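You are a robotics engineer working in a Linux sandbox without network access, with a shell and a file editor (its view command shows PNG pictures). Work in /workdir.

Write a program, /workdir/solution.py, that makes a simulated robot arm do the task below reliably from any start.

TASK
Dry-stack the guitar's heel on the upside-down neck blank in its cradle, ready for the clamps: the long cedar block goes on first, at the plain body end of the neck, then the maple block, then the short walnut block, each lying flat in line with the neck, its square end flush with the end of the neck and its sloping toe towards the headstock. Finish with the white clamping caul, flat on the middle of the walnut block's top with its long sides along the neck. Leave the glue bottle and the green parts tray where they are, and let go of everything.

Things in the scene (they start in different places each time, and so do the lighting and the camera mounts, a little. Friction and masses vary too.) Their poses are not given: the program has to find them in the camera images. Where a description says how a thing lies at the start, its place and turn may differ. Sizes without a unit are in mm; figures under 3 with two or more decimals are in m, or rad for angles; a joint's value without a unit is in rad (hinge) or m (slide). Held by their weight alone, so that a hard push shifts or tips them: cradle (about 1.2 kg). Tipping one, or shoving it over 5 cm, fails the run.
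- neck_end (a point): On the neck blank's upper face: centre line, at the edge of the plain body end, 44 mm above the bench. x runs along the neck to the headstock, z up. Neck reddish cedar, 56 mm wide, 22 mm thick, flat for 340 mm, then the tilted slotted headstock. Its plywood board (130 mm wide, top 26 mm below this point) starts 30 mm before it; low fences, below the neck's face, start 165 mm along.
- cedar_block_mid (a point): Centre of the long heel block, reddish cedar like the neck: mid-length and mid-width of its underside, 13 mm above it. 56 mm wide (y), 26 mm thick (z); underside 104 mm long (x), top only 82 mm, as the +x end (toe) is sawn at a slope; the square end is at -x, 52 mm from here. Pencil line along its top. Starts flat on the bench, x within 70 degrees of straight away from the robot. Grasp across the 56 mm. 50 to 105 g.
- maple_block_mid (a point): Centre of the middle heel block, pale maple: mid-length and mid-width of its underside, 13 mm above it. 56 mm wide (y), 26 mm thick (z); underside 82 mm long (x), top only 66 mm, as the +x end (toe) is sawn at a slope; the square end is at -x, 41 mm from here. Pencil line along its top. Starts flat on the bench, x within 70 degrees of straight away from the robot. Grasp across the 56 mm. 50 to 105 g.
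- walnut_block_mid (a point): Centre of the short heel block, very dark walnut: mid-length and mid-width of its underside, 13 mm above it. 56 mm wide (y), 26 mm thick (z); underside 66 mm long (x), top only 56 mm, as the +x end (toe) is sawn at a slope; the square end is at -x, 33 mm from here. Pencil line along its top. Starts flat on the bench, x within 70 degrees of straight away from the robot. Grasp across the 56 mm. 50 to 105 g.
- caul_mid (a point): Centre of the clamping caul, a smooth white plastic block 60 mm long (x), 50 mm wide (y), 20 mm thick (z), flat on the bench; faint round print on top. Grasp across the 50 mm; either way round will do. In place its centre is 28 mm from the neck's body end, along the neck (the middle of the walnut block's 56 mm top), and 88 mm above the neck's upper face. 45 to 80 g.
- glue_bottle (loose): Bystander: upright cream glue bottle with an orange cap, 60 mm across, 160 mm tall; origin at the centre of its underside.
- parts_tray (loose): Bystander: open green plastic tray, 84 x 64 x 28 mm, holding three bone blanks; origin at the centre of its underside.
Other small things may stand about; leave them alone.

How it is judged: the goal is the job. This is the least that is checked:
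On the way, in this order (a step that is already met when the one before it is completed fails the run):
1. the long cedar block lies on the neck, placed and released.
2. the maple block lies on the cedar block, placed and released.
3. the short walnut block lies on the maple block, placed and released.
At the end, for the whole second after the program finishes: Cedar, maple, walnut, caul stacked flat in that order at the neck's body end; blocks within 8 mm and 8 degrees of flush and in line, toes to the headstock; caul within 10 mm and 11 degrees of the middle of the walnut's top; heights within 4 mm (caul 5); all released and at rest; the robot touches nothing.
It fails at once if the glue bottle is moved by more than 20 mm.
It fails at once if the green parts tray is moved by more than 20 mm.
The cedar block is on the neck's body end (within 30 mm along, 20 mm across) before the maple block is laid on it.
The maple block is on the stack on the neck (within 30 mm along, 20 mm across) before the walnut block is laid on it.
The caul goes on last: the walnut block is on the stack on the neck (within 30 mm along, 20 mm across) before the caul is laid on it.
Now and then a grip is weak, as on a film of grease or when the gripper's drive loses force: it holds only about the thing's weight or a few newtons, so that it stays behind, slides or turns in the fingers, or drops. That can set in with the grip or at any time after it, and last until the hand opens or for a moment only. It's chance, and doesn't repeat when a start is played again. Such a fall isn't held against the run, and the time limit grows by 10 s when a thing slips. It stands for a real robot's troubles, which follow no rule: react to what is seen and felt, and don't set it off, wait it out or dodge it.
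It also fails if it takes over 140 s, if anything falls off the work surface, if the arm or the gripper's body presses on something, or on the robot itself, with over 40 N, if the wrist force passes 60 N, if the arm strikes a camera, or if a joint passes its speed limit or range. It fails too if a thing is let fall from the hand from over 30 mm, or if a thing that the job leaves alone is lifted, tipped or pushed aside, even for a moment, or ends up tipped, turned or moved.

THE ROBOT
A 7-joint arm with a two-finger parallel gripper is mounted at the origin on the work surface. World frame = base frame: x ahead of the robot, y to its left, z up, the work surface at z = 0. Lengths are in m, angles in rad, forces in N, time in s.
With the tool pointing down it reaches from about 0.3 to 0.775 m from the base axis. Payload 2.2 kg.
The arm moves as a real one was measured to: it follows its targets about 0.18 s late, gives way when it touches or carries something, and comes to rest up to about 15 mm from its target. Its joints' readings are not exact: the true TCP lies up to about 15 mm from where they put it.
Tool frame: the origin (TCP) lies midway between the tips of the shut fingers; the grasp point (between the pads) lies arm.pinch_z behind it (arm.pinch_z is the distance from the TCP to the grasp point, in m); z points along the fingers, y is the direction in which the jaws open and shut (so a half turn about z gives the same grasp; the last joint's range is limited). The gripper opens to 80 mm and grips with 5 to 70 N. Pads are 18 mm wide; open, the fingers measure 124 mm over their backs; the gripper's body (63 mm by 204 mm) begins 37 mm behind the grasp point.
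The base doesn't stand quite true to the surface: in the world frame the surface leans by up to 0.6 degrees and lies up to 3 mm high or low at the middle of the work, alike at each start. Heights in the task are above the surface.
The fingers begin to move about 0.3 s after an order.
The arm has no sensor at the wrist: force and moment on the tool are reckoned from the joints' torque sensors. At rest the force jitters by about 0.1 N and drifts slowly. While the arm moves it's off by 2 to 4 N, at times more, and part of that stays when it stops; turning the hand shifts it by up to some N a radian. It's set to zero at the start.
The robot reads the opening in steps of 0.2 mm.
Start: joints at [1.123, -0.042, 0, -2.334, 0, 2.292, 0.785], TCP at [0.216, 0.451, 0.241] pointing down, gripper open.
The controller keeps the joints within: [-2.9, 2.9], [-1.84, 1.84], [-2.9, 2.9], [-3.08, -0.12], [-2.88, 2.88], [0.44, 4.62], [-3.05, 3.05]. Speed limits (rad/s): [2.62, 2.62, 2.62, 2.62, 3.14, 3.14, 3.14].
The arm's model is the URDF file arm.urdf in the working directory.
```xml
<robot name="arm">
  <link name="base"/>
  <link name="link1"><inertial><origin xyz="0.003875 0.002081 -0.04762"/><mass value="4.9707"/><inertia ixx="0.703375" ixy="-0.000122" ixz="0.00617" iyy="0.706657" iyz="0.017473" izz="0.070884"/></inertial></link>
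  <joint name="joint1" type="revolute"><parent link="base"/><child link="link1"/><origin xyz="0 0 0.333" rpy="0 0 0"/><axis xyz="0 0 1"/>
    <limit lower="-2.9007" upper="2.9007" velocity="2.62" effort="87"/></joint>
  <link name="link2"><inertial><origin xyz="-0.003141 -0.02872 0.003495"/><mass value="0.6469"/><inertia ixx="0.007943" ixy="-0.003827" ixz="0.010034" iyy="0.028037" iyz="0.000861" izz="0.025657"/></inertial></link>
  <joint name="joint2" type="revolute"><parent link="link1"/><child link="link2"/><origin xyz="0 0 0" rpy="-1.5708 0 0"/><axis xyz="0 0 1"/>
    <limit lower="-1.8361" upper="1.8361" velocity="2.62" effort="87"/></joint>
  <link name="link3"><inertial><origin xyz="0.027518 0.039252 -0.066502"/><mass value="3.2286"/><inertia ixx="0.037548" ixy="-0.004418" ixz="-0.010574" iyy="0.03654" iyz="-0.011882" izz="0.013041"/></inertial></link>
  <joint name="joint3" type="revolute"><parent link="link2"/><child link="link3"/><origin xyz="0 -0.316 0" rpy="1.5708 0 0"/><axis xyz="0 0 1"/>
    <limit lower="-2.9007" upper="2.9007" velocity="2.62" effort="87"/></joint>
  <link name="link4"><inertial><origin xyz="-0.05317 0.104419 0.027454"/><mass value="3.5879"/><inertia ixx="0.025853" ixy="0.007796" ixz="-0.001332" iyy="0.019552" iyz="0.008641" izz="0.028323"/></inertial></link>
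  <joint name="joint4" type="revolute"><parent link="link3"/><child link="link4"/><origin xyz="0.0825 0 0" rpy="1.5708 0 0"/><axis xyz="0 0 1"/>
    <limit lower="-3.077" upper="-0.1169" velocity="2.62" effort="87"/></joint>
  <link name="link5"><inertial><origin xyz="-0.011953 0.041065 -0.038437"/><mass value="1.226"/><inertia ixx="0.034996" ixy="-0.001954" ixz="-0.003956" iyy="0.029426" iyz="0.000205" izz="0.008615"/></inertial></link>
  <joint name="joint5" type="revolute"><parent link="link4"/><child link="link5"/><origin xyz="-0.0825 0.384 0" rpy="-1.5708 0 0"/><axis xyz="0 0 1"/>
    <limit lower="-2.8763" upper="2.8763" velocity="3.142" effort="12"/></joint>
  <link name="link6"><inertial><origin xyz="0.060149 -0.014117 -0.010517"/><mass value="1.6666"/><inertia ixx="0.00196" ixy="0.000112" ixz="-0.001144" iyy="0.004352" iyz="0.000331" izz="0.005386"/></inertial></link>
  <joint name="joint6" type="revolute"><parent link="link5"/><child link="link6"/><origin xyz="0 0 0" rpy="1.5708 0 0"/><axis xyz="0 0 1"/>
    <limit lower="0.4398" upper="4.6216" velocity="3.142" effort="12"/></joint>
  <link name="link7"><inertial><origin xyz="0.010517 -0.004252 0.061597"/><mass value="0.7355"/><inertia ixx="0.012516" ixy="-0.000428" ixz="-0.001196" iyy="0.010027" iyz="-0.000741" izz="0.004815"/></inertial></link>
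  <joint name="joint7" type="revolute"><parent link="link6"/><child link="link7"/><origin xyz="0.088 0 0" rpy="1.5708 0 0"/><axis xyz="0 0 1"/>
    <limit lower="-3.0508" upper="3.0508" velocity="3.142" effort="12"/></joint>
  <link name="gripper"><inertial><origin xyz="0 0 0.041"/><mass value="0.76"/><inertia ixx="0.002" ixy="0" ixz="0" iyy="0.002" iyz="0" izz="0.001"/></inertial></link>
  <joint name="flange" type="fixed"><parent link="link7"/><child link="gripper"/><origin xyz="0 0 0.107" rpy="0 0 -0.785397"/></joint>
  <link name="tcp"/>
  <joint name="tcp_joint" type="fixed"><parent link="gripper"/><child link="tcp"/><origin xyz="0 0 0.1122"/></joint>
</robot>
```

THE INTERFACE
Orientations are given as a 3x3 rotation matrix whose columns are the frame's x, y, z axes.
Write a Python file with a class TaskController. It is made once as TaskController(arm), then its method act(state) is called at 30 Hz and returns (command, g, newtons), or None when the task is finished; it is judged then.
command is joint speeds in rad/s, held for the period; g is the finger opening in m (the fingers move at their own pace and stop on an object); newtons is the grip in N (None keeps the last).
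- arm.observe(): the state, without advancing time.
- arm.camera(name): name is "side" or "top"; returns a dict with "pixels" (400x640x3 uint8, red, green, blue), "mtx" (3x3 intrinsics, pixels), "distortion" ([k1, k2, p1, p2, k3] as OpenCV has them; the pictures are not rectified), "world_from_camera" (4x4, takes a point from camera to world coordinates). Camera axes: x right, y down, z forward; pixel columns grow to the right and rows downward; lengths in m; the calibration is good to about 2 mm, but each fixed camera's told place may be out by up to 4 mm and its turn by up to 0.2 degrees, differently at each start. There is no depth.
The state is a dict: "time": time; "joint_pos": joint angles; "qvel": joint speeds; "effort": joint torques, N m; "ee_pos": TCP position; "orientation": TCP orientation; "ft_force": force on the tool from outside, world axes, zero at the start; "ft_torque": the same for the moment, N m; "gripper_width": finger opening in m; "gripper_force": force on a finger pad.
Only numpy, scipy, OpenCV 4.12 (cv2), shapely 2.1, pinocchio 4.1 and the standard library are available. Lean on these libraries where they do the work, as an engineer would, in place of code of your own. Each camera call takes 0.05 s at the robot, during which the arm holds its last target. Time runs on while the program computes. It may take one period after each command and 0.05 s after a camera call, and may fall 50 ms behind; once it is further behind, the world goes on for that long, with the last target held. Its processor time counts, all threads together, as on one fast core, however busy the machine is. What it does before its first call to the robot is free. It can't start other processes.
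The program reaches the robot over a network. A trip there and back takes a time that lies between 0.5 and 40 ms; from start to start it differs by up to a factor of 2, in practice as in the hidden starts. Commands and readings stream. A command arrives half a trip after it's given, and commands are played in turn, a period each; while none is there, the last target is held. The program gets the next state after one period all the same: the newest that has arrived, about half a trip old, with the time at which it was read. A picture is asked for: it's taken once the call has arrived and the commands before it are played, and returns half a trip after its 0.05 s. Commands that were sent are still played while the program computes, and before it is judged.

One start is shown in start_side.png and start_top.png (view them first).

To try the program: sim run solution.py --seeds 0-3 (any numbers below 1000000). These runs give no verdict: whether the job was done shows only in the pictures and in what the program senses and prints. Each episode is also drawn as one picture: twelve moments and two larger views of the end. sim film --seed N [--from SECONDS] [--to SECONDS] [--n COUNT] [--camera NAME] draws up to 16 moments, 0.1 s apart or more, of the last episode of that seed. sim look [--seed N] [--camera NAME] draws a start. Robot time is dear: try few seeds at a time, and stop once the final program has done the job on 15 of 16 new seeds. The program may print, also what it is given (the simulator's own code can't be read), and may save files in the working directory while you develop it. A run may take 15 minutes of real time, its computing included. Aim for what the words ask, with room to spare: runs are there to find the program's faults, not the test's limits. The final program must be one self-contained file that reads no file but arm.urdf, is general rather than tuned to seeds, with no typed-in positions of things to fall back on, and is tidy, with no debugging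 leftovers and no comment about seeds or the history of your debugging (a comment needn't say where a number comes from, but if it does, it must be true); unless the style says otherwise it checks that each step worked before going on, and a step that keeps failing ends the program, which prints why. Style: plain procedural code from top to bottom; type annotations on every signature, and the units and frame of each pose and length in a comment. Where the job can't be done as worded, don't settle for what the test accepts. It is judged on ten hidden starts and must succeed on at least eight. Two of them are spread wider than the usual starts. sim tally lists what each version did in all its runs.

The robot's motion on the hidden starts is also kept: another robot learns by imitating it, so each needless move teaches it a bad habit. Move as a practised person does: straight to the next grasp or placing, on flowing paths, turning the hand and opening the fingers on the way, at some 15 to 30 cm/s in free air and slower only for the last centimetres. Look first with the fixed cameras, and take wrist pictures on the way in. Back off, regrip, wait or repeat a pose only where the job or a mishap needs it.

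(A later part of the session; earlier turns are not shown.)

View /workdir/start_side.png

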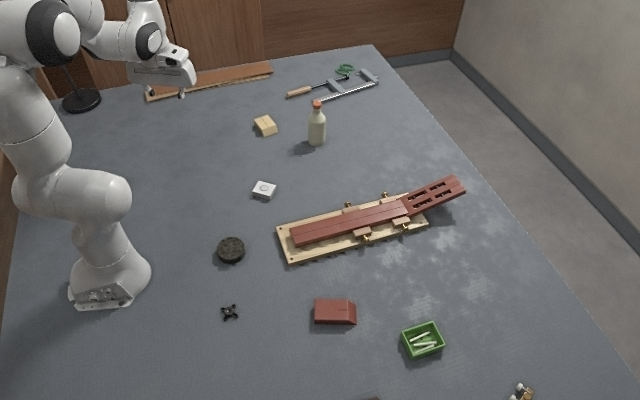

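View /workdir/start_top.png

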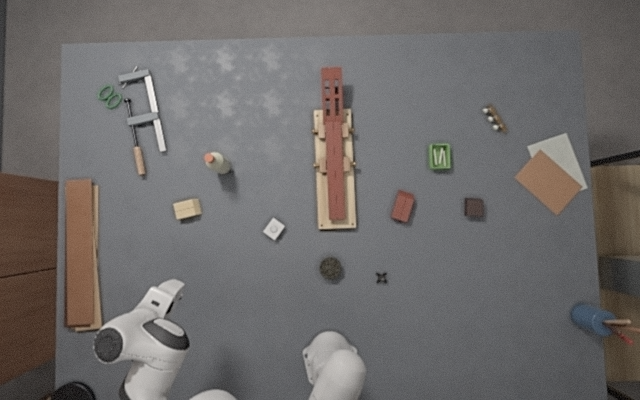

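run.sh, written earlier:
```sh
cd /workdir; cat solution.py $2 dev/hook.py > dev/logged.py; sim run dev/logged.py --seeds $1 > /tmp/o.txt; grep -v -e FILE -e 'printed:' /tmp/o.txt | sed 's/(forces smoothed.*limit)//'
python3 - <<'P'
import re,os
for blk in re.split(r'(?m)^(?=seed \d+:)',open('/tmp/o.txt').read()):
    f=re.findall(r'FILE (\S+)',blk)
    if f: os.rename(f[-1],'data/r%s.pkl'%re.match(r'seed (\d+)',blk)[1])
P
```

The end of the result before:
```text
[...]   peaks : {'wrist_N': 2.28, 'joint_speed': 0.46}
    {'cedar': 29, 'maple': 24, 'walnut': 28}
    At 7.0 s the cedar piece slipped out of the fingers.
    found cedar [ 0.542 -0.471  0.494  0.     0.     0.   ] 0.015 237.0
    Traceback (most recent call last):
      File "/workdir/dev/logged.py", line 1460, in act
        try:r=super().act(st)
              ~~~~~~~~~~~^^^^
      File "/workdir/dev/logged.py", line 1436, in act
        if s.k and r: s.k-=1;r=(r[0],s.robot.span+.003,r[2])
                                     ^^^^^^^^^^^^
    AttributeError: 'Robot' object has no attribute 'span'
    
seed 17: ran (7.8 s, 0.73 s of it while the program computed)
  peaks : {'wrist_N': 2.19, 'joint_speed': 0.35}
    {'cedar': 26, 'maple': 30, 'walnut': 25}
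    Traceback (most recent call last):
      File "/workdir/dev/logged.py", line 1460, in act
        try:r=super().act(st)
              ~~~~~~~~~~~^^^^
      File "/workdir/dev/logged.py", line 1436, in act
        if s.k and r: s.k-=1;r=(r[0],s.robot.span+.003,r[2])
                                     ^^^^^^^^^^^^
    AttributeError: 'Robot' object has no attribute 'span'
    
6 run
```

```bash
cd /workdir; export OMP_NUM_THREADS=1; sed -i 's/s.robot.span/s.robot.grasp.span/' dev/drop.py; wc -l solution.py; cat > dev/op.py <<'E'
from ms import *
import copy
def chk(r,sc,st,n):
    q=r.wanted[-1][1];Q=[];g=1;b=S.obstacles(sc,n)
    for s in st:
        q=S.solve_joints(s,.0088,q);Q.append(q);l=S.arm_spheres(q);l=l[np.linalg.norm(l[:,:3]-s[:3],axis=1)>.18][:-4]
        g=min(g,(S.cdist(l[:,:3],b[:,:3])-l[:,3:]-b[:,3]).min(),(l[:,2]-l[:,3]).min())
    Q=np.array(Q);r.wanted=[(0,q)];r.stance=st[-1]
    return np.r_[(abs(np.diff(Q,axis=0))*30/S.MODEL.velocityLimit).max(),np.minimum(Q-S.MODEL.lowerPositionLimit,S.MODEL.upperPositionLimit-Q).min(),g,st[:,2].max()]
def cycle(r,sc,n):
    a=chk(r,sc,S.plan_reach(r,sc,n),n);G=r.grasp;T=G.goal@np.linalg.inv(S.frame_of(sc,n))@S.stance_frame(G.stance);p=S.frame_stance(T,S.middle_yaw(T[:2,3]))
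    u,_,w,t=S.PIECES[n];b=chk(r,sc,S.pace(S.plan_path(r.stance,p+.005*S.UP,np.vstack([S.hand_boxes(G.span),[0,0,0,u/2+.005,w/2,t/2]]),S.obstacles(sc,n)),.03),n);r.stance=p;S.assume_frame(sc,n,G.goal);return [a,b]
rg=np.random.default_rng(0)
for s in range(16):
    sc0,st=mk(s)
    for flip in (None,list(S.PIECES)[s%3]):
        sc=copy.deepcopy(sc0);q=st['joint_pos'];r=S.Robot(Arm,st,np.zeros(6),np.zeros(7),q,[(0,q)]);r.stance=S.stance_at(r,q);o=[]
        try:
          for n in S.PIECES:
            if n==flip:
                S.assume_frame(sc,n,S.frame_of(sc,n)@S.make_frame([0,0,0],roll=np.pi,yaw=rg.uniform(0,7)));o+=cycle(r,sc,n)
                o+=[chk(r,sc,S.plan_lookout(r,sc,sc.first,r.stance[:3]*[1,1,0]+S.grid([-.07,0,.07],[-.08,0,.08],[.03])),None)]
            o+=cycle(r,sc,n)
          o=np.array(o);print(s,flip,'speed %.2f range %.2f gap %.3f'%(o[:,0].max(),o[:,1].min(),o[:,2].min()),'' if flip else o[:,3])
        except S.JobError as e:print(s,flip,len(o),e)
E
python3 dev/op.py
```

```text
1425 solution.py
0 None speed 0.49 range 0.25 gap 0.101 [0.25 0.12 0.12 0.15 0.15 0.18 0.17 0.2 ]
0 cedar speed 0.54 range 0.27 gap 0.096 
1 None speed 0.54 range 0.48 gap 0.059 [0.25 0.12 0.12 0.15 0.17 0.18 0.17 0.2 ]
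1 maple speed 1.43 range -0.41 gap 0.059 
2 None speed 0.63 range 0.37 gap 0.073 [0.25 0.16 0.12 0.15 0.15 0.18 0.17 0.2 ]
2 walnut speed 0.55 range 0.54 gap 0.073 
3 None speed 0.37 range 0.35 gap 0.053 [0.25 0.13 0.12 0.15 0.15 0.18 0.17 0.2 ]
3 cedar speed 11.55 range -0.61 gap 0.053 
4 None speed 0.55 range 0.73 gap 0.063 [0.25 0.12 0.12 0.15 0.15 0.18 0.17 0.2 ]
4 maple speed 1.43 range -0.47 gap 0.063 
5 None speed 0.37 range 0.29 gap 0.107 [0.25 0.13 0.12 0.15 0.15 0.18 0.17 0.2 ]
5 walnut speed 6.90 range -2.04 gap 0.025 
6 None speed 0.63 range 0.48 gap 0.130 [0.25 0.13 0.12 0.15 0.15 0.18 0.17 0.2 ]
6 cedar speed 1.66 range 0.36 gap 0.085 
7 None speed 0.29 range 0.69 gap 0.063 [0.25 0.13 0.12 0.15 0.15 0.18 0.17 0.2 ]
7 maple speed 9.74 range -0.66 gap 0.063 
8 None speed 0.60 range 0.33 gap 0.130 [0.25 0.13 0.12 0.15 0.15 0.18 0.17 0.2 ]
8 walnut speed 0.84 range 0.33 gap 0.102 
9 None speed 0.48 range 0.24 gap 0.130 [0.25 0.13 0.12 0.15 0.15 0.18 0.17 0.2 ]
9 cedar speed 10.86 range 0.02 gap 0.096 
10 None speed 0.62 range 0.35 gap 0.116 [0.25 0.13 0.12 0.15 0.15 0.18 0.17 0.2 ]
10 maple speed 6.44 range -0.66 gap 0.092 
11 None speed 0.57 range 0.20 gap 0.087 [0.25 0.12 0.12 0.15 0.15 0.18 0.17 0.2 ]
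11 walnut speed 1.43 range 0.20 gap 0.087 
12 None speed 0.33 range 0.23 gap 0.130 [0.25 0.13 0.12 0.15 0.15 0.18 0.17 0.2 ]
12 cedar speed 0.60 range 0.28 gap 0.096 
13 None speed 0.42 range 0.53 gap 0.130 [0.25 0.13 0.12 0.15 0.15 0.18 0.17 0.2 ]
13 maple speed 9.91 range 0.02 gap 0.074 
14 None speed 0.51 range 0.40 gap 0.067 [0.25 0.13 0.12 0.15 0.15 0.18 0.17 0.2 ]
14 walnut speed 0.62 range 0.40 gap 0.026 
15 None speed 0.56 range 0.61 gap 0.128 [0.25 0.13 0.12 0.15 0.15 0.18 0.17 0.2 ]
15 cedar speed 17.11 range -0.01 gap 0.026
```

```bash
cd /workdir; export OMP_NUM_THREADS=1; python3 - <<'E'
import sys;sys.path.append('dev')
from ed import *
fn('arch','''
def arch(start: Array, goal: Array, lift: float, bow: float) -> Array:
    """Stances that rise from the start, swing over and come straight down on the goal.

    lift (m) is added to the height of the swing; bow (m) bends it towards the base.
    """
    apart = np.linalg.norm(goal[:2] - start[:2]) + 0.1 * abs(goal[3] - start[3])  # m
    highest = max(start[2], goal[2])
    ceiling = np.clip(0.2, highest, highest + 0.06)  # m, world z
    legs = []
    for end in (start, goal):
        over = end + 0.06 * way_out(end)
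        over[2] = np.clip(over[2], ceiling - 0.15 * apart, ceiling) + lift
        # A stance high in the air needs no straight way out or in.
        legs.append([end, end + 0.015 * way_out(end) * (end[2] < 0.17), over])
        if np.abs(end[4:]).max() > 0.6:  # turning at a steep lean would flip the wrist
            legs[-1] += [over * UPRIGHT + 0.02 * UP] * 2
    middle = (legs[0][-1] + legs[1][-1]) / 2 * UPRIGHT
    middle[2] = max(middle[2], ceiling + lift)
    radius = np.linalg.norm(middle[:2])
    middle[:2] *= max(radius - bow, 0.35) / radius
    controls = [*legs[0], middle, *legs[1][::-1]]
    knots = np.r_[0, 0, np.linspace(0, 1, len(controls) - 1), 1, 1]
    return BSpline(knots, controls, 2)(np.linspace(0, 1, 151))
''')
rep("lift + 0.08 * leaning","lift");rep("    leaning = np.abs([start[4:], goal[4:]]).max() > 0.6  # then the wrist hangs low\n","")
rep("UP = np.array([0, 0, 1, 0, 0, 0])  # a stance's height","UP = np.array([0, 0, 1, 0, 0, 0])       # picks a stance's height\nUPRIGHT = np.array([1, 1, 1, 1, 0, 0])  # takes the lean out of a stance")
rep("    return room.min() > 0.2 and joints[3] < -0.7 and abs(joints[4]) < 1.5 and gaps.min() > 0.005","    singular = joints[3] > -0.7 or abs(joints[4]) > 1.3 or joints[5] > 3.0\n    return room.min() > 0.12 and gaps.min() > 0.005 and not singular")
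rep('''    command = np.clip((target''','''    target = np.clip(target, MODEL.lowerPositionLimit + 0.05, MODEL.upperPositionLimit - 0.05)
    command = np.clip((target''')
import solution as S,numpy as np
for r in(.28,.3,.4,.5,.6,.7,.75,.78):print(r,S.solve_joints(np.array([r,0,.015,0,0,0]),.0088,np.array([0,.4,0,-2.1,0,2.5,.78])).round(2))
E
python3 dev/op.py | grep -v None
```

```text
0.28 [ 0.    0.26 -0.   -3.01  0.    3.28  0.79]
0.3 [ 0.    0.27 -0.   -2.96  0.    3.23  0.79]
0.4 [ 0.    0.37 -0.   -2.67 -0.    3.04  0.79]
0.5 [ 0.    0.5  -0.   -2.35 -0.    2.85  0.79]
0.6 [ 0.    0.67 -0.   -1.99 -0.    2.66  0.79]
0.7 [ 0.    0.91 -0.   -1.53 -0.    2.43  0.79]
0.75 [ 0.    1.07 -0.   -1.21 -0.    2.28  0.79]
0.78 [ 0.    1.22 -0.   -0.93 -0.    2.15  0.79]
0 cedar speed 0.63 range 0.26 gap 0.096 
1 maple 2 the hand can't get at the maple piece without hitting something
2 walnut speed 0.64 range 0.36 gap 0.073 
3 cedar speed 0.55 range 0.35 gap 0.053 
4 maple speed 0.56 range 0.63 gap 0.063 
5 walnut speed 0.65 range 0.29 gap 0.062 
6 cedar 0 the hand can't get at the cedar piece without hitting something
7 maple speed 0.65 range 0.45 gap 0.063 
8 walnut 7 the hand can't get at the walnut piece without hitting something
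9 cedar speed 0.58 range 0.23 gap 0.096 
10 maple speed 0.62 range 0.35 gap 0.088 
11 walnut speed 0.57 range 0.20 gap 0.087 
12 cedar speed 0.55 range 0.24 gap 0.096 
13 maple speed 0.54 range 0.13 gap 0.061 
14 walnut 7 the hand can't get at the walnut piece without hitting something
15 cedar speed 0.56 range 0.62 gap 0.095
```

```bash
cd /workdir; export OMP_NUM_THREADS=1; python3 - <<'E'
import sys;sys.path.append('dev')
from ed import *
fn('reachable','''
def reachable(robot: Robot, stance: Array, balls: Array) -> bool:
    """Whether the arm can lean smoothly into the stance, in range and clear of the spheres."""
    joints = np.r_[np.arctan2(stance[1], stance[0]), 0.4, 0, -2.1, 0, 2.5,
                   middle_yaw(stance[:2]) - stance[3]]
    joints = solve_joints(stance * UPRIGHT, robot.arm.pinch_z, joints)
    for leaning in np.linspace(stance * UPRIGHT, stance, int(np.hypot(*stance[4:]) / 0.1) + 2)[1:]:
        before, joints = joints, solve_joints(leaning, robot.arm.pinch_z, joints)
        if np.abs(joints - before).max() > 0.27:
            return False
    room = np.minimum(joints - MODEL.lowerPositionLimit, MODEL.upperPositionLimit - joints)
    links = arm_spheres(joints)
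    links = links[np.linalg.norm(links[:, :3] - stance[:3], axis=1) > 0.18]  # all but the hand
    gaps = cdist(links[:, :3], balls[:, :3]) - links[:, 3:] - balls[:, 3]
    return room.min() > 0.08 and room[6] > 0.25 and joints[3] < -0.7 and gaps.min() > 0.005
''')
E
python3 dev/op.py | cut -c1-70
```

```text
0 None speed 0.49 range 0.25 gap 0.101 [0.25 0.12 0.12 0.15 0.15 0.18 
0 cedar speed 0.63 range 0.26 gap 0.096 
1 None speed 0.54 range 0.48 gap 0.059 [0.25 0.12 0.12 0.15 0.17 0.18 
1 maple speed 1.36 range -0.56 gap 0.046 
2 None speed 0.63 range 0.37 gap 0.073 [0.25 0.16 0.12 0.15 0.15 0.18 
2 walnut speed 0.64 range 0.54 gap 0.073 
3 None speed 0.37 range 0.35 gap 0.053 [0.25 0.13 0.12 0.15 0.15 0.18 
3 cedar speed 12.95 range 0.27 gap 0.050 
4 None speed 0.55 range 0.73 gap 0.063 [0.25 0.12 0.12 0.15 0.15 0.18 
4 maple speed 6.28 range -2.63 gap 0.003 
5 None speed 0.37 range 0.29 gap 0.107 [0.25 0.13 0.12 0.15 0.15 0.18 
5 walnut speed 13.34 range 0.29 gap 0.062 
6 None speed 0.63 range 0.48 gap 0.130 [0.25 0.13 0.12 0.15 0.15 0.18 
6 cedar speed 16.03 range 0.36 gap 0.085 
7 None speed 0.29 range 0.69 gap 0.063 [0.25 0.13 0.12 0.15 0.15 0.18 
7 maple speed 1.63 range -0.66 gap 0.063 
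8 None speed 0.60 range 0.33 gap 0.130 [0.25 0.13 0.12 0.15 0.15 0.18 
8 walnut speed 0.88 range 0.33 gap 0.102 
9 None speed 0.48 range 0.24 gap 0.130 [0.25 0.13 0.12 0.15 0.15 0.18 
9 cedar 0 the hand can't get at the cedar piece without hitting someth
10 None speed 0.62 range 0.35 gap 0.116 [0.25 0.13 0.12 0.15 0.15 0.18
10 maple speed 1.82 range -0.66 gap 0.092 
11 None speed 0.57 range 0.20 gap 0.087 [0.25 0.12 0.12 0.15 0.15 0.18
11 walnut speed 10.76 range -1.44 gap 0.034 
12 None speed 0.33 range 0.23 gap 0.130 [0.25 0.13 0.12 0.15 0.15 0.18
12 cedar 3 the hand can't get at the cedar piece without hitting somet
13 None speed 0.42 range 0.53 gap 0.130 [0.25 0.13 0.12 0.15 0.15 0.18
13 maple speed 18.55 range -0.82 gap 0.074 
14 None speed 0.51 range 0.40 gap 0.067 [0.25 0.13 0.12 0.15 0.15 0.18
14 walnut speed 0.51 range 0.40 gap 0.026 
15 None speed 0.56 range 0.61 gap 0.128 [0.25 0.13 0.12 0.15 0.15 0.18
15 cedar speed 13.29 range 0.28 gap 0.026
```

```bash
cd /workdir; export OMP_NUM_THREADS=1; python3 - <<'E'
import sys;sys.path.append('dev')
from ed import *
rep('''        if np.abs(joints - before).max() > 0.27:
''','''        past_straight = joints[5] > 3.0 and np.hypot(*leaning[4:]) > 0.5  # the wrist might flip
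        if past_straight or np.abs(joints - before).max() > 0.27:
''')
E
python3 dev/op.py | grep -v None | cut -c1-70
sed '/^rg=/,$d' dev/op.py > dev/op2.py; cat >> dev/op2.py <<'E'
rg=np.random.default_rng(1);res=[]
for s in range(4):
  sc0,st=mk(s)
  for k in range(40):
    sc=copy.deepcopy(sc0);q=st['joint_pos'];r=S.Robot(Arm,st,np.zeros(6),np.zeros(7),q,[(0,q)]);r.stance=S.stance_at(r,q);n=list(S.PIECES)[k%4];tilt=k>=20
    while 1:
        if tilt:a=rg.uniform(-.9,.9);xy=rg.uniform(.36,.72)*np.r_[np.cos(a),np.sin(a)]
        else:a=rg.uniform(2.3,4.6);xy=sc.clutter[0,:2]+rg.uniform(.105,.14)*np.r_[np.cos(a),np.sin(a)]
        if S.cdist([xy],S.obstacles(sc,n)[:,:2]).min()>.08 and np.hypot(*xy)<.74:break
    rp=rg.uniform(-.4,.4,2)*tilt;S.assume_frame(sc,n,S.make_frame([*xy,.016+.015*tilt],*rp,yaw=rg.uniform(-1.4,1.4)));t=time.process_time()
    try:
        o=np.array(cycle(r,sc,n));ok=o[:,0].max()<.72 and o[:,1].min()>.05 and o[:,2].min()>0
        if not ok:print(tilt,n,r.grasp.stance,o.ravel())
    except S.JobError:ok=False;print(tilt,n,xy,rp,'none',time.process_time()-t)
    res.append(ok)
print(np.mean(res))
E
python3 dev/op2.py
```

```text
0 cedar speed 0.63 range 0.26 gap 0.096 
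1 maple 2 the hand can't get at the maple piece without hitting someth
2 walnut speed 0.64 range 0.54 gap 0.073 
3 cedar speed 0.64 range 0.35 gap 0.053 
4 maple speed 0.52 range 0.73 gap 0.063 
5 walnut speed 0.65 range 0.29 gap 0.062 
6 cedar 0 the hand can't get at the cedar piece without hitting someth
7 maple speed 0.65 range 0.45 gap 0.063 
8 walnut 7 the hand can't get at the walnut piece without hitting some
9 cedar 0 the hand can't get at the cedar piece without hitting someth
10 maple speed 0.62 range 0.35 gap 0.088 
11 walnut speed 0.57 range 0.20 gap 0.087 
12 cedar 3 the hand can't get at the cedar piece without hitting somet
13 maple 5 the hand can't get at the maple piece without hitting somet
14 walnut speed 0.51 range 0.40 gap 0.026 
15 cedar speed 0.56 range 0.62 gap 0.091 
True cedar [ 0.68  0.23  0.03 -0.41  0.76 -0.17] [ 3.94  0.46  0.09  0.25 11.03 -0.14  0.09  0.16]
True caul [ 0.27 -0.29  0.04  1.79  0.12 -0.18] [10.46  0.03  0.16  0.25  7.72  0.25  0.16  0.2 ]
True maple [ 0.29  0.26  0.03  0.47 -0.26  0.34] [1.18 0.18 0.16 0.25 1.11 0.33 0.16 0.15]
True caul [ 0.33 -0.24  0.04 -0.09 -0.17 -0.26] [0.93 0.08 0.17 0.25 0.97 0.27 0.17 0.2 ]
True maple [ 0.39 -0.14  0.03 -0.53 -0.33 -0.12] [1.01 0.12 0.14 0.25 1.25 0.27 0.14 0.15]
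True maple [ 0.25  0.28  0.03 -0.87  0.16  0.39] [ 8.06 -0.    0.13  0.25 18.13  0.06  0.13  0.15]
True cedar [ 0.49 -0.12  0.03  1.24 -0.1  -0.2 ] [0.34 0.32 0.14 0.25 0.74 0.54 0.14 0.13]
True maple [ 0.34 -0.43  0.03  0.41 -0.   -0.39] [3.74 0.17 0.13 0.25 1.91 0.54 0.13 0.15]
True caul [ 0.28 -0.3   0.04  1.71 -0.19 -0.18] [0.49 0.07 0.17 0.25 0.84 0.31 0.17 0.2 ]
0.94375
```

```bash
cd /workdir; export OMP_NUM_THREADS=1; python3 - <<'E'
import sys;sys.path.append('dev')
from ed import *
rep("elbow up, forearm untwisted.\n","elbow up, forearm untwisted. Where\n    the wrist is nearly straight, a little of the hand's lean is given up for that as well.\n")
rep("np.array([0, 0, 3e-4, 0, 1e-4, 0, 0])\n","np.array([0, 0, 0.008, 0, 0.012, 0, 0])\n    weights = np.repeat([30, 1], 3)  # 1 / m, 1 / rad\n")
rep("        slope = jacobian(joints)\n","        slope = weights[:, None] * jacobian(joints)\n")
rep("slope.T @ error - posture","slope.T @ (weights * error) - posture")
rep("posture + 1e-5","posture + 0.002")
rep('''    return room.min() > 0.08 and room[6] > 0.25 and joints[3] < -0.7 and gaps.min() > 0.005''','''    stray = np.linalg.norm(tool_frame(joints)[:3, 2] + stance_frame(stance)[:3, 2])  # rad
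    in_range = room.min() > 0.08 and room[6] > 0.25 and joints[3] < -0.7
    return in_range and stray < 0.05 and gaps.min() > 0.005''')
E
python3 dev/op2.py > /tmp/2 & python3 dev/op.py | cut -c1-50 | paste - -; wait; cat /tmp/2; sed -i 's/joints\[5\] > 3.0 and/joints[5] > 9.0 and/' solution.py; python3 dev/op.py | grep -v None| cut -c1-50;  sed -i 's/joints\[5\] > 9.0 and/joints[5] > 3.0 and/' solution.py
```

```text
0 None speed 0.49 range 0.25 gap 0.101 [0.25 0.12 	0 cedar speed 9.87 range 0.26 gap 0.096 
1 None speed 0.54 range 0.48 gap 0.059 [0.25 0.12 	1 maple 2 the hand can't get at the maple piece wi
2 None speed 0.63 range 0.37 gap 0.073 [0.25 0.16 	2 walnut speed 11.34 range 0.54 gap 0.073 
3 None speed 0.37 range 0.35 gap 0.053 [0.25 0.13 	3 cedar speed 17.74 range 0.35 gap 0.053 
4 None speed 0.55 range 0.73 gap 0.063 [0.25 0.12 	4 maple speed 3.49 range 0.05 gap 0.063 
5 None speed 0.37 range 0.29 gap 0.107 [0.25 0.13 	5 walnut speed 12.99 range 0.29 gap 0.082 
6 None speed 0.63 range 0.48 gap 0.130 [0.25 0.13 	6 cedar 0 the hand can't get at the cedar piece wi
7 None speed 0.29 range 0.69 gap 0.063 [0.25 0.13 	7 maple speed 20.39 range 0.50 gap 0.063 
8 None speed 0.60 range 0.33 gap 0.130 [0.25 0.13 	8 walnut 7 the hand can't get at the walnut piece 
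9 None speed 0.48 range 0.24 gap 0.130 [0.25 0.13 	9 cedar 0 the hand can't get at the cedar piece wi
10 None speed 0.62 range 0.35 gap 0.116 [0.25 0.13	10 maple speed 18.66 range -0.22 gap 0.088 
11 None speed 0.57 range 0.20 gap 0.087 [0.25 0.12	11 walnut speed 11.71 range 0.20 gap 0.087 
12 None speed 0.33 range 0.23 gap 0.130 [0.25 0.13	12 cedar 3 the hand can't get at the cedar piece w
13 None speed 0.42 range 0.53 gap 0.130 [0.25 0.13	13 maple 5 the hand can't get at the maple piece w
14 None speed 0.51 range 0.40 gap 0.067 [0.25 0.13	14 walnut 7 the hand can't get at the walnut piece
15 None speed 0.56 range 0.61 gap 0.128 [0.25 0.13	15 cedar speed 18.35 range 0.54 gap 0.092 
True walnut [ 0.39  0.27  0.03  0.35 -0.14  0.23] [1.32 0.48 0.16 0.25 0.69 0.48 0.16 0.18]
True caul [ 0.27 -0.29  0.04  1.79  0.12 -0.18] [1.85 0.03 0.17 0.25 2.12 0.25 0.17 0.2 ]
True maple [0.29 0.26 0.03 0.6  0.12 0.33] [0.6  0.39 0.14 0.25 1.   0.41 0.14 0.15]
True caul [ 0.34 -0.24  0.04 -0.14  0.02 -0.26] [2.8  0.16 0.13 0.25 2.89 0.36 0.13 0.2 ]
True maple [ 0.39 -0.14  0.03 -0.56 -0.14 -0.12] [0.95 0.18 0.14 0.25 0.64 0.35 0.14 0.15]
True caul [ 0.42 -0.05  0.03  1.13  0.33 -0.14] [2.08 0.33 0.14 0.25 3.69 0.45 0.14 0.2 ]
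True maple [ 0.25  0.28  0.03 -0.87  0.16  0.39] [ 4.22  0.    0.13  0.25 18.43  0.07  0.13  0.15]
False walnut [ 0.67  0.29  0.02  0.23 -0.42 -0.  ] [0.27 0.74 0.09 0.25 2.8  0.5  0.09 0.18]
False cedar [ 0.58  0.36  0.02 -0.81 -0.42  0.  ] [0.42 0.58 0.11 0.25 0.72 0.53 0.11 0.13]
False walnut [ 0.64  0.29  0.02 -0.06 -0.42  0.  ] [0.29 0.74 0.09 0.25 2.96 0.5  0.09 0.18]
True maple [ 0.48 -0.16  0.03 -0.16 -0.18 -0.35] [4.2  0.32 0.11 0.25 1.98 0.57 0.11 0.15]
True cedar [ 0.34  0.32  0.03 -0.31  0.13  0.37] [9.8  0.39 0.15 0.25 4.09 0.4  0.15 0.13]
True maple [ 0.34 -0.43  0.03  0.41 -0.   -0.39] [1.1  0.17 0.13 0.25 0.54 0.54 0.13 0.15]
True maple [ 0.3   0.33  0.03 -0.78  0.2   0.2 ] [6.52 0.35 0.16 0.25 3.34 0.35 0.16 0.15]
True caul [ 0.28 -0.3   0.04  1.71 -0.19 -0.18] [0.57 0.07 0.17 0.25 0.83 0.31 0.17 0.2 ]
0.90625
0 cedar speed 21.53 range 0.26 gap 0.058 
1 maple speed 18.10 range -0.34 gap 0.032 
2 walnut speed 15.90 range 0.51 gap 0.073 
3 cedar speed 3.24 range 0.27 gap 0.047 
4 maple speed 14.98 range 0.41 gap 0.063 
5 walnut speed 2.24 range 0.29 gap 0.061 
6 cedar speed 19.68 range 0.48 gap 0.034 
7 maple speed 0.68 range -0.49 gap 0.063 
8 walnut speed 17.49 range 0.33 gap 0.095 
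9 cedar speed 15.26 range 0.01 gap 0.054 
10 maple speed 18.66 range -0.22 gap 0.088 
11 walnut speed 17.96 range 0.20 gap 0.065 
12 cedar speed 13.41 range 0.08 gap 0.096 
13 maple speed 14.50 range 0.04 gap 0.075 
14 walnut speed 11.06 range 0.40 gap 0.027 
15 cedar speed 19.58 range 0.36 gap 0.074
```

```bash
cd /workdir; export OMP_NUM_THREADS=1; python3 - <<'E'
import sys;sys.path.append('dev')
from ed import *
rep("elbow up, forearm untwisted. Where\n    the wrist is nearly straight, a little of the hand's lean is given up for that as well.\n","elbow up, forearm untwisted.\n")
rep("np.array([0, 0, 0.008, 0, 0.012, 0, 0])\n    weights = np.repeat([30, 1], 3)  # 1 / m, 1 / rad\n","np.array([0, 0, 1e-4, 0, 1e-4, 0, 0])\n    weights = np.repeat([3, 1], 3)  # 1 / m, 1 / rad\n")
rep("posture + 0.002","posture + 0.001");rep("max() < 1e-6","max() < 1e-5")
rep('''    stray = np.linalg.norm(tool_frame(joints)[:3, 2] + stance_frame(stance)[:3, 2])  # rad
''','');rep(" and stray < 0.05","")
E
python3 dev/op2.py > /tmp/2 & python3 dev/op.py | cut -c1-50 | paste - -; wait; cat /tmp/2; sed -i 's/joints\[5\] > 3.0 and/joints[5] > 9.0 and/' solution.py; python3 dev/op.py | grep -v None| cut -c1-50;  sed -i 's/joints\[5\] > 9.0 and/joints[5] > 3.0 and/' solution.py
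```

```text
0 None speed 0.49 range 0.25 gap 0.101 [0.25 0.12 	0 cedar speed 1.52 range 0.26 gap 0.096 
1 None speed 0.54 range 0.48 gap 0.059 [0.25 0.12 	1 maple 2 the hand can't get at the maple piece wi
2 None speed 0.63 range 0.37 gap 0.073 [0.25 0.16 	2 walnut speed 7.42 range 0.54 gap 0.073 
3 None speed 0.38 range 0.35 gap 0.053 [0.25 0.13 	3 cedar speed 12.02 range 0.35 gap 0.053 
4 None speed 0.55 range 0.73 gap 0.063 [0.25 0.12 	4 maple speed 5.72 range 0.73 gap 0.063 
5 None speed 0.37 range 0.29 gap 0.107 [0.25 0.13 	5 walnut speed 6.02 range 0.15 gap 0.082 
6 None speed 0.63 range 0.48 gap 0.130 [0.25 0.13 	6 cedar 0 the hand can't get at the cedar piece wi
7 None speed 0.29 range 0.69 gap 0.063 [0.25 0.13 	7 maple speed 14.00 range 0.50 gap 0.063 
8 None speed 0.60 range 0.33 gap 0.130 [0.25 0.13 	8 walnut 7 the hand can't get at the walnut piece 
9 None speed 0.48 range 0.24 gap 0.130 [0.25 0.13 	9 cedar 0 the hand can't get at the cedar piece wi
10 None speed 0.62 range 0.35 gap 0.116 [0.25 0.13	10 maple speed 13.71 range -0.34 gap 0.088 
11 None speed 0.57 range 0.20 gap 0.087 [0.25 0.12	11 walnut speed 4.70 range 0.05 gap 0.087 
12 None speed 0.33 range 0.23 gap 0.130 [0.25 0.13	12 cedar 3 the hand can't get at the cedar piece w
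13 None speed 0.42 range 0.53 gap 0.130 [0.25 0.13	13 maple 5 the hand can't get at the maple piece w
14 None speed 0.51 range 0.40 gap 0.067 [0.25 0.13	14 walnut 7 the hand can't get at the walnut piece
15 None speed 0.56 range 0.61 gap 0.128 [0.25 0.13	15 cedar speed 9.41 range 0.54 gap 0.091 
True walnut [ 0.39  0.27  0.03  0.35 -0.14  0.23] [1.   0.48 0.16 0.25 0.82 0.48 0.16 0.18]
True caul [ 0.27 -0.29  0.04  1.79  0.12 -0.18] [2.89 0.03 0.16 0.25 3.48 0.25 0.16 0.2 ]
True caul [ 0.33 -0.24  0.04 -0.09 -0.17 -0.26] [1.52 0.08 0.17 0.25 0.99 0.27 0.17 0.2 ]
True maple [ 0.39 -0.14  0.03 -0.53 -0.33 -0.12] [1.58 0.11 0.14 0.25 1.3  0.3  0.14 0.15]
True caul [ 0.42 -0.05  0.03  1.13  0.33 -0.14] [0.73 0.33 0.14 0.25 2.07 0.46 0.14 0.2 ]
True maple [ 0.25  0.28  0.03 -0.87  0.16  0.39] [7.64 0.   0.13 0.25 8.03 0.08 0.13 0.15]
False cedar [ 0.58  0.36  0.02 -0.81 -0.42  0.  ] [0.44 0.54 0.11 0.25 0.98 0.53 0.11 0.13]
True maple [ 0.48 -0.16  0.03 -0.16 -0.18 -0.35] [1.82 0.32 0.11 0.25 1.86 0.57 0.11 0.15]
True cedar [ 0.34  0.32  0.03 -0.31  0.13  0.37] [6.63 0.43 0.15 0.25 2.98 0.4  0.15 0.13]
True maple [ 0.34 -0.43  0.03  0.41 -0.   -0.39] [1.48 0.17 0.13 0.25 0.65 0.54 0.13 0.15]
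True maple [ 0.3   0.33  0.03 -0.78  0.2   0.2 ] [3.12 0.36 0.16 0.25 3.14 0.35 0.16 0.15]
False maple [ 0.63  0.25  0.02 -0.07 -0.42  0.  ] [0.29 0.74 0.1  0.25 0.85 0.55 0.1  0.16]
True caul [ 0.28 -0.3   0.04  1.71 -0.19 -0.18] [0.49 0.07 0.17 0.25 0.84 0.31 0.17 0.2 ]
0.91875
0 cedar speed 0.61 range 0.26 gap 0.096 
1 maple speed 6.11 range -0.41 gap 0.034 
2 walnut speed 7.22 range 0.52 gap 0.073 
3 cedar speed 8.67 range -2.61 gap 0.026 
4 maple speed 8.84 range 0.41 gap 0.063 
5 walnut speed 5.93 range 0.29 gap 0.062 
6 cedar speed 9.30 range 0.39 gap 0.029 
7 maple speed 2.91 range -0.60 gap 0.063 
8 walnut speed 4.79 range 0.33 gap 0.102 
9 cedar speed 8.18 range 0.05 gap 0.053 
10 maple speed 13.71 range -0.34 gap 0.088 
11 walnut speed 8.04 range 0.20 gap 0.064 
12 cedar speed 4.28 range 0.14 gap 0.096 
13 maple speed 7.12 range 0.08 gap 0.074 
14 walnut speed 6.05 range 0.40 gap 0.026 
15 cedar speed 1.11 range 0.50 gap 0.074
```

```bash
cd /workdir; export OMP_NUM_THREADS=1; python3 - <<'E'
import sys;sys.path.append('dev')
from ed import *
rep("np.array([0, 0, 1e-4, 0, 1e-4, 0, 0])\n    weights = np.repeat([3, 1], 3)  # 1 / m, 1 / rad\n","np.array([0, 0, 4e-4, 0, 1e-4, 0, 0])\n")
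rep("weights[:, None] * jac","jac");rep("(weights * error)","error");rep("posture + 0.001","posture + 1e-4")
fn('reachable','''
def rehearse(robot: Robot, joints: Array, start: Array, goal: Array, balls: Array) -> Array | None:
    """The joint angles (rad) after an arch between two stances, starting from these angles.

    None if a joint would race or near its stop, or the arm would end up touching a sphere.
    """
    stride = 1 if np.abs([start[4:], goal[4:]]).max() > 0.05 else 10  # only leaning is delicate
    for stance in pace(arch(start, goal, 0, 0), 0.0)[::-stride][::-1]:
        before, joints = joints, solve_joints(stance, robot.arm.pinch_z, joints)
        room = np.minimum(joints - MODEL.lowerPositionLimit, MODEL.upperPositionLimit - joints)
        if room.min() < 0.08 or (np.abs(joints - before) > JOINT_SPEED * PERIOD * stride).any():
            return None
    links = arm_spheres(joints)
    links = links[np.linalg.norm(links[:, :3] - goal[:3], axis=1) > 0.18]  # all but the hand
    gaps = cdist(links[:, :3], balls[:, :3]) - links[:, 3:] - balls[:, 3]
    return joints if abs(joints[6]) < 2.8 and joints[3] < -0.7 and gaps.min() > 0.005 else None
''')
s=open(P).read();a=s.index("        for turn in (0, np.pi):\n            twin");b=s.index("    if choice is None:\n        raise")
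open(P,'w').write(s[:a]+'''        # Either way round grips alike; take the way and the goal that need least turning.
        ways = []
        for turn, goal in product((0, np.pi), goals):
            twin = stance_frame(hold) @ make_frame([0, 0, 0], yaw=turn)
            pick = frame_stance(frame @ twin, middle_yaw(frame[:2, 3]))
            place = frame_stance(goal @ twin, middle_yaw(goal[:2, 3]))
            turning = abs(pick[3] - robot.stance[3]) + abs(place[3] - pick[3]) + abs(place[3]) / 2
            ways.append((turning, pick, place, goal))
        for _, pick, place, goal in sorted(ways, key=itemgetter(0)):
            joints = rehearse(robot, robot.wanted[-1][1] + robot.offsets, robot.stance, pick, balls)
            if joints is not None and rehearse(robot, joints, pick, place, balls) is not None:
                best, choice = cost, Grasp(pick, span, opening, goal)
                break
        else:
            out_of_reach.append(hold[3:])
'''+s[b:])
rep("    for cost, span, opening, *hold in","    out_of_reach = []  # attitudes of the hand that the arm can't manage here\n    for cost, span, opening, *hold in")
rep("if cost >= best or room < -0.002:","if cost >= best or room < -0.002 or hold[3:] in out_of_reach:")
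rep("piece without hitting something","piece from any clear direction")
E
python3 dev/op2.py > /tmp/2 & time python3 dev/op.py | cut -c1-50 | paste - -; wait; cat /tmp/2;python3 dev/tv2.py '[1,4,5]'
```

```text
Traceback (most recent call last):
  File "/workdir/dev/op2.py", line 24, in <module>
    o=np.array(cycle(r,sc,n));ok=o[:,0].max()<.72 and o[:,1].min()>.05 and o[:,2].min()>0
               ~~~~~^^^^^^^^
  File "/workdir/dev/op2.py", line 11, in cycle
    a=chk(r,sc,S.plan_reach(r,sc,n),n);G=r.grasp;T=G.goal@np.linalg.inv(S.frame_of(sc,n))@S.stance_frame(G.stance);p=S.frame_stance(T,S.middle_yaw(T[:2,3]))
               ~~~~~~~~~~~~^^^^^^^^
  File "/workdir/solution.py", line 1185, in plan_reach
    robot.grasp = plan_grasp(robot, scene, name)
                  ~~~~~~~~~~^^^^^^^^^^^^^^^^^^^^
  File "/workdir/solution.py", line 987, in plan_grasp
    for turn, goal in product((0, np.pi), goals):
                      ^^^^^^^
NameError: name 'product' is not defined. Did you mean: 'project'?
Traceback (most recent call last):
  File "/workdir/dev/op.py", line 23, in <module>
    o+=cycle(r,sc,n)
       ~~~~~^^^^^^^^
  File "/workdir/dev/op.py", line 11, in cycle
    a=chk(r,sc,S.plan_reach(r,sc,n),n);G=r.grasp;T=G.goal@np.linalg.inv(S.frame_of(sc,n))@S.stance_frame(G.stance);p=S.frame_stance(T,S.middle_yaw(T[:2,3]))
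               ~~~~~~~~~~~~^^^^^^^^
  File "/workdir/solution.py", line 1185, in plan_reach
    robot.grasp = plan_grasp(robot, scene, name)
                  ~~~~~~~~~~^^^^^^^^^^^^^^^^^^^^
  File "/workdir/solution.py", line 987, in plan_grasp
    for turn, goal in product((0, np.pi), goals):
                      ^^^^^^^
NameError: name 'product' is not defined. Did you mean: 'project'?

real	0m2.688s
user	0m4.914s
sys	0m0.323s
Traceback (most recent call last):
  File "/workdir/dev/tv2.py", line 15, in <module>
    t=time.process_time();G=S.plan_grasp(r,sc,n);g,op=G.stance,G.opening;m=sc.mean[S.SLOT[n]]
                            ~~~~~~~~~~~~^^^^^^^^
  File "/workdir/solution.py", line 987, in plan_grasp
    for turn, goal in product((0, np.pi), goals):
                      ^^^^^^^
NameError: name 'product' is not defined. Did you mean: 'project'?
```

```bash
cd /workdir; export OMP_NUM_THREADS=1; grep -q "import product" solution.py || sed -i 's/^from operator import/from itertools import product\nfrom operator import/' solution.py
python3 dev/op2.py > /tmp/2 & time python3 dev/op.py | cut -c1-50 | paste - -; wait; cat /tmp/2;python3 dev/tv2.py '[1,4,5]'
```

```text
0 None speed 0.49 range 0.25 gap 0.101 [0.25 0.12 	0 cedar speed 0.63 range 0.26 gap 0.096 
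1 None speed 0.54 range 0.48 gap 0.059 [0.25 0.12 	1 maple 2 the hand can't get at the maple piece fr
2 None speed 0.63 range 0.37 gap 0.073 [0.25 0.16 	2 walnut speed 0.64 range 0.54 gap 0.073 
3 None speed 0.37 range 0.35 gap 0.053 [0.25 0.13 	3 cedar speed 0.66 range 0.35 gap 0.053 
4 None speed 0.55 range 0.73 gap 0.063 [0.25 0.12 	4 maple speed 0.56 range 0.63 gap 0.063 
5 None speed 0.37 range 0.29 gap 0.107 [0.25 0.13 	5 walnut speed 0.65 range 0.29 gap 0.045 
6 None speed 0.63 range 0.48 gap 0.130 [0.25 0.13 	6 cedar 0 the hand can't get at the cedar piece fr
7 None speed 0.29 range 0.69 gap 0.063 [0.25 0.13 	7 maple speed 0.65 range 0.45 gap 0.063 
8 None speed 0.60 range 0.33 gap 0.130 [0.25 0.13 	8 walnut 7 the hand can't get at the walnut piece 
9 None speed 0.48 range 0.24 gap 0.130 [0.25 0.13 	9 cedar speed 0.57 range 0.23 gap 0.096 
10 None speed 0.62 range 0.35 gap 0.116 [0.25 0.13	10 maple speed 0.62 range 0.35 gap 0.088 
11 None speed 0.57 range 0.20 gap 0.087 [0.25 0.12	11 walnut speed 0.70 range 0.20 gap 0.087 
12 None speed 0.33 range 0.23 gap 0.130 [0.25 0.13	12 cedar speed 0.55 range 0.24 gap 0.096 
13 None speed 0.42 range 0.53 gap 0.130 [0.25 0.13	13 maple speed 0.54 range 0.35 gap 0.061 
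14 None speed 0.51 range 0.40 gap 0.067 [0.25 0.13	14 walnut speed 0.51 range 0.40 gap 0.026 
15 None speed 0.56 range 0.61 gap 0.128 [0.25 0.13	15 cedar speed 0.56 range 0.62 gap 0.091 
True maple [ 0.25  0.28  0.04 -0.41  0.42  0.46] [0.73 0.19 0.14 0.25 0.67 0.3  0.14 0.15]
True cedar [ 0.34  0.32  0.03 -0.31  0.13  0.37] [0.64 0.43 0.16 0.25 0.75 0.47 0.16 0.13]
0.9875
1 the hand can't get at the maple piece from any clear direction
4 the hand can't get at the maple piece from any clear direction
5 the hand can't get at the maple piece from any clear direction

real	1m5.944s
user	1m58.909s
sys	0m0.951s
Traceback (most recent call last):
  File "/workdir/dev/tv2.py", line 22, in <module>
    cv2.imwrite('pics/z.png',tile(ims,10))
                             ~~~~^^^^^^^^
  File "/workdir/dev/c.py", line 21, in tile
    return np.vstack([np.hstack(ims[i:i+n]) for i in range(0,len(ims),n)])
           ~~~~~~~~~^^^^^^^^^^^^^^^^^^^^^^^^^^^^^^^^^^^^^^^^^^^^^^^^^^^^^^
ValueError: need at least one array to concatenate
```

```bash
cd /workdir; export OMP_NUM_THREADS=1; bash dev/run.sh 12-17 dev/drop.py | grep -v -e drawn -e touch -e glance
```

```text
seed 12: ran (37.9 s, 6.52 s of it while the program computed)
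  peaks : {'wrist_N': 6.2, 'joint_speed': 0.36}
    {'cedar': 29, 'maple': 25, 'walnut': 33}
    At 6.5 s the cedar piece slipped out of the fingers.
    found cedar [ 0.415 -0.388 -1.062  0.     0.     0.   ] 0.016 231.0
    At 15.3 s the cedar piece slipped out of the fingers.
    found cedar [ 0.485 -0.194 -0.782  0.     0.     0.   ] 0.016 186.0
    cedar top 40 40 [0.1 0.7 0.3]
    cedar side 39 39 [-0.6 -2.1 -0.4]
    At 30.0 s the maple piece slipped out of the fingers.
    found maple [0.457 0.148 2.664 0.    0.    1.   ] 0.016 52.0
    cedar top 38 38 [1.6 0.7 1. ]
    cedar side 42 42 [-0.7 -1.4  1.3]
    Stopping: the hand can't get at the maple piece from any clear direction.
seed 13: ran (71.63 s, 6.33 s of it while the program computed)
  peaks : {'wrist_N': 8.9, 'joint_speed': 0.43}
    {'cedar': 30, 'maple': 32, 'walnut': 29}
    At 6.0 s the cedar piece slipped out of the fingers.
    found cedar [ 0.514  0.276 -0.94   0.     0.     0.   ] 0.016 162.0
    cedar top 36 36 [ 0.5 -1.   0. ]
    At 21.8 s the maple piece slipped out of the fingers.
    found maple [ 0.49  -0.226  0.078  0.     0.     0.   ] 0.016 175.0
    cedar top 35 35 [ 0.7 -1.   0.4]
    cedar side 63 63 [-1.2 -1.1  2.8]
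    maple top 36 37 [1.8 0.4 0.4]
    At 36.7 s the walnut piece slipped out of the fingers.
    found walnut [ 0.455 -0.143 -0.203  0.     0.     0.   ] 0.017 69.0
    maple top 20 20 [ 1.7  0.6 -1.3]
    maple side 56 56 [-0.5  0.1  0.9]
    walnut top 36 36 [ 2.3 -0.9  0. ]
    walnut side 17 17 [0.1 0.2 0.9]
    At 51.0 s the caul piece slipped out of the fingers.
    found caul [0.406 0.24  2.842 0.    0.    0.   ] 0.014 93.0
    walnut top 34 34 [ 1.8 -0.9 -1.1]
    walnut side 21 21 [0.4 0.1 1. ]
    At 58.5 s the caul piece slipped out of the fingers.
    found caul [0.407 0.242 2.806 0.    0.    0.   ] 0.014 95.0
    walnut top 36 36 [ 1.8 -0.7 -1.1]
    walnut side 22 22 [0.3 0.3 1.3]
    caul side 54 54 [0.8 0.2 3.8]
    The heel is stacked.
seed 14: stopped at 22.12 s: the arm or the gripper's body pressed on something with over 40 N (arm wrist1 on cradle_c0) (22.12 s, 2.06 s of it while the program computed)
  peaks : {'wrist_N': 5.76, 'joint_speed': 0.76}
    {'cedar': 26, 'maple': 26, 'walnut': 25}
    At 7.1 s the cedar piece slipped out of the fingers.
    found cedar [ 0.607 -0.107  0.343  0.     0.     1.   ] 0.015 167.0
seed 15: ran (57.5 s, 4.47 s of it while the program computed)
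  peaks : {'wrist_N': 6.16, 'joint_speed': 0.64}
    {'cedar': 24, 'maple': 27, 'walnut': 27}
    At 5.9 s the cedar piece slipped out of the fingers.
    found cedar [ 0.558  0.105 -0.215  0.     0.     0.   ] 0.015 134.0
    cedar top 33 33 [-4.9  0.3 -0.6]
    cedar side 38 40 [-3.6 -2.3  0. ]
    At 21.6 s the maple piece slipped out of the fingers.
    found maple [ 0.562 -0.305  0.564  0.     0.     0.   ] 0.015 187.0
    cedar top 34 34 [-5.1  0.4  0.4]
    cedar side 41 41 [-4.3 -1.9 -0.7]
    maple top 46 46 [0. 0. 0.]
    At 37.1 s the walnut piece slipped out of the fingers.
    found walnut [ 0.605 -0.067  0.442 -0.285  0.082  0.   ] 0.026 86.0
    maple top 46 46 [0.4 0.2 0.7]
    maple side 73 73 [ 0.3 -0.6  2.1]
    walnut top 30 31 [ 2.3 -0.7  1.1]
    walnut side 49 49 [ 0.4 -1.6  0.9]
    caul side 48 48 [0.2 0.1 1.1]
    The heel is stacked.
seed 16: ran (58.04 s, 4.22 s of it while the program computed)
  peaks : {'wrist_N': 7.74, 'joint_speed': 0.4}
    {'cedar': 28, 'maple': 25, 'walnut': 30}
    At 8.0 s the cedar piece slipped out of the fingers.
    found cedar [ 0.556 -0.284  0.215  0.     0.     0.   ] 0.015 208.0
    cedar top 41 41 [0.8 0.3 0.7]
    cedar side 55 55 [ 0.6 -0.9  0.3]
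    At 23.1 s the maple piece slipped out of the fingers.
    found maple [0.537 0.103 0.241 0.    0.    0.   ] 0.016 151.0
    cedar top 40 40 [0.8 0.1 0.9]
    cedar side 55 55 [ 1.5 -1.   0.7]
    maple top 40 40 [ 0.8 -0.7  2.1]
    maple side 79 79 [0.2 0.  2.4]
    At 38.5 s the walnut piece slipped out of the fingers.
    found walnut [0.474 0.222 0.764 0.    0.    0.   ] 0.016 83.0
    maple top 40 40 [ 0.4 -0.7  2.6]
    maple side 78 78 [0.  0.  2.8]
    walnut top 35 35 [-0.7  0.1  0.7]
    caul side 56 56 [1.2 0.3 0.3]
    The heel is stacked.
seed 17: stopped at 20.90 s: the arm or the gripper's body pressed on something with over 40 N (arm wrist2 on table_c0) (20.9 s, 2.09 s of it while the program computed)
  peaks : {'wrist_N': 6.72, 'joint_speed': 0.56}
    {'cedar': 26, 'maple': 27, 'walnut': 36}
    At 7.3 s the cedar piece slipped out of the fingers.
    found cedar [ 0.563 -0.2   -0.064  0.     0.     1.   ] 0.015 167.0
6 run
```

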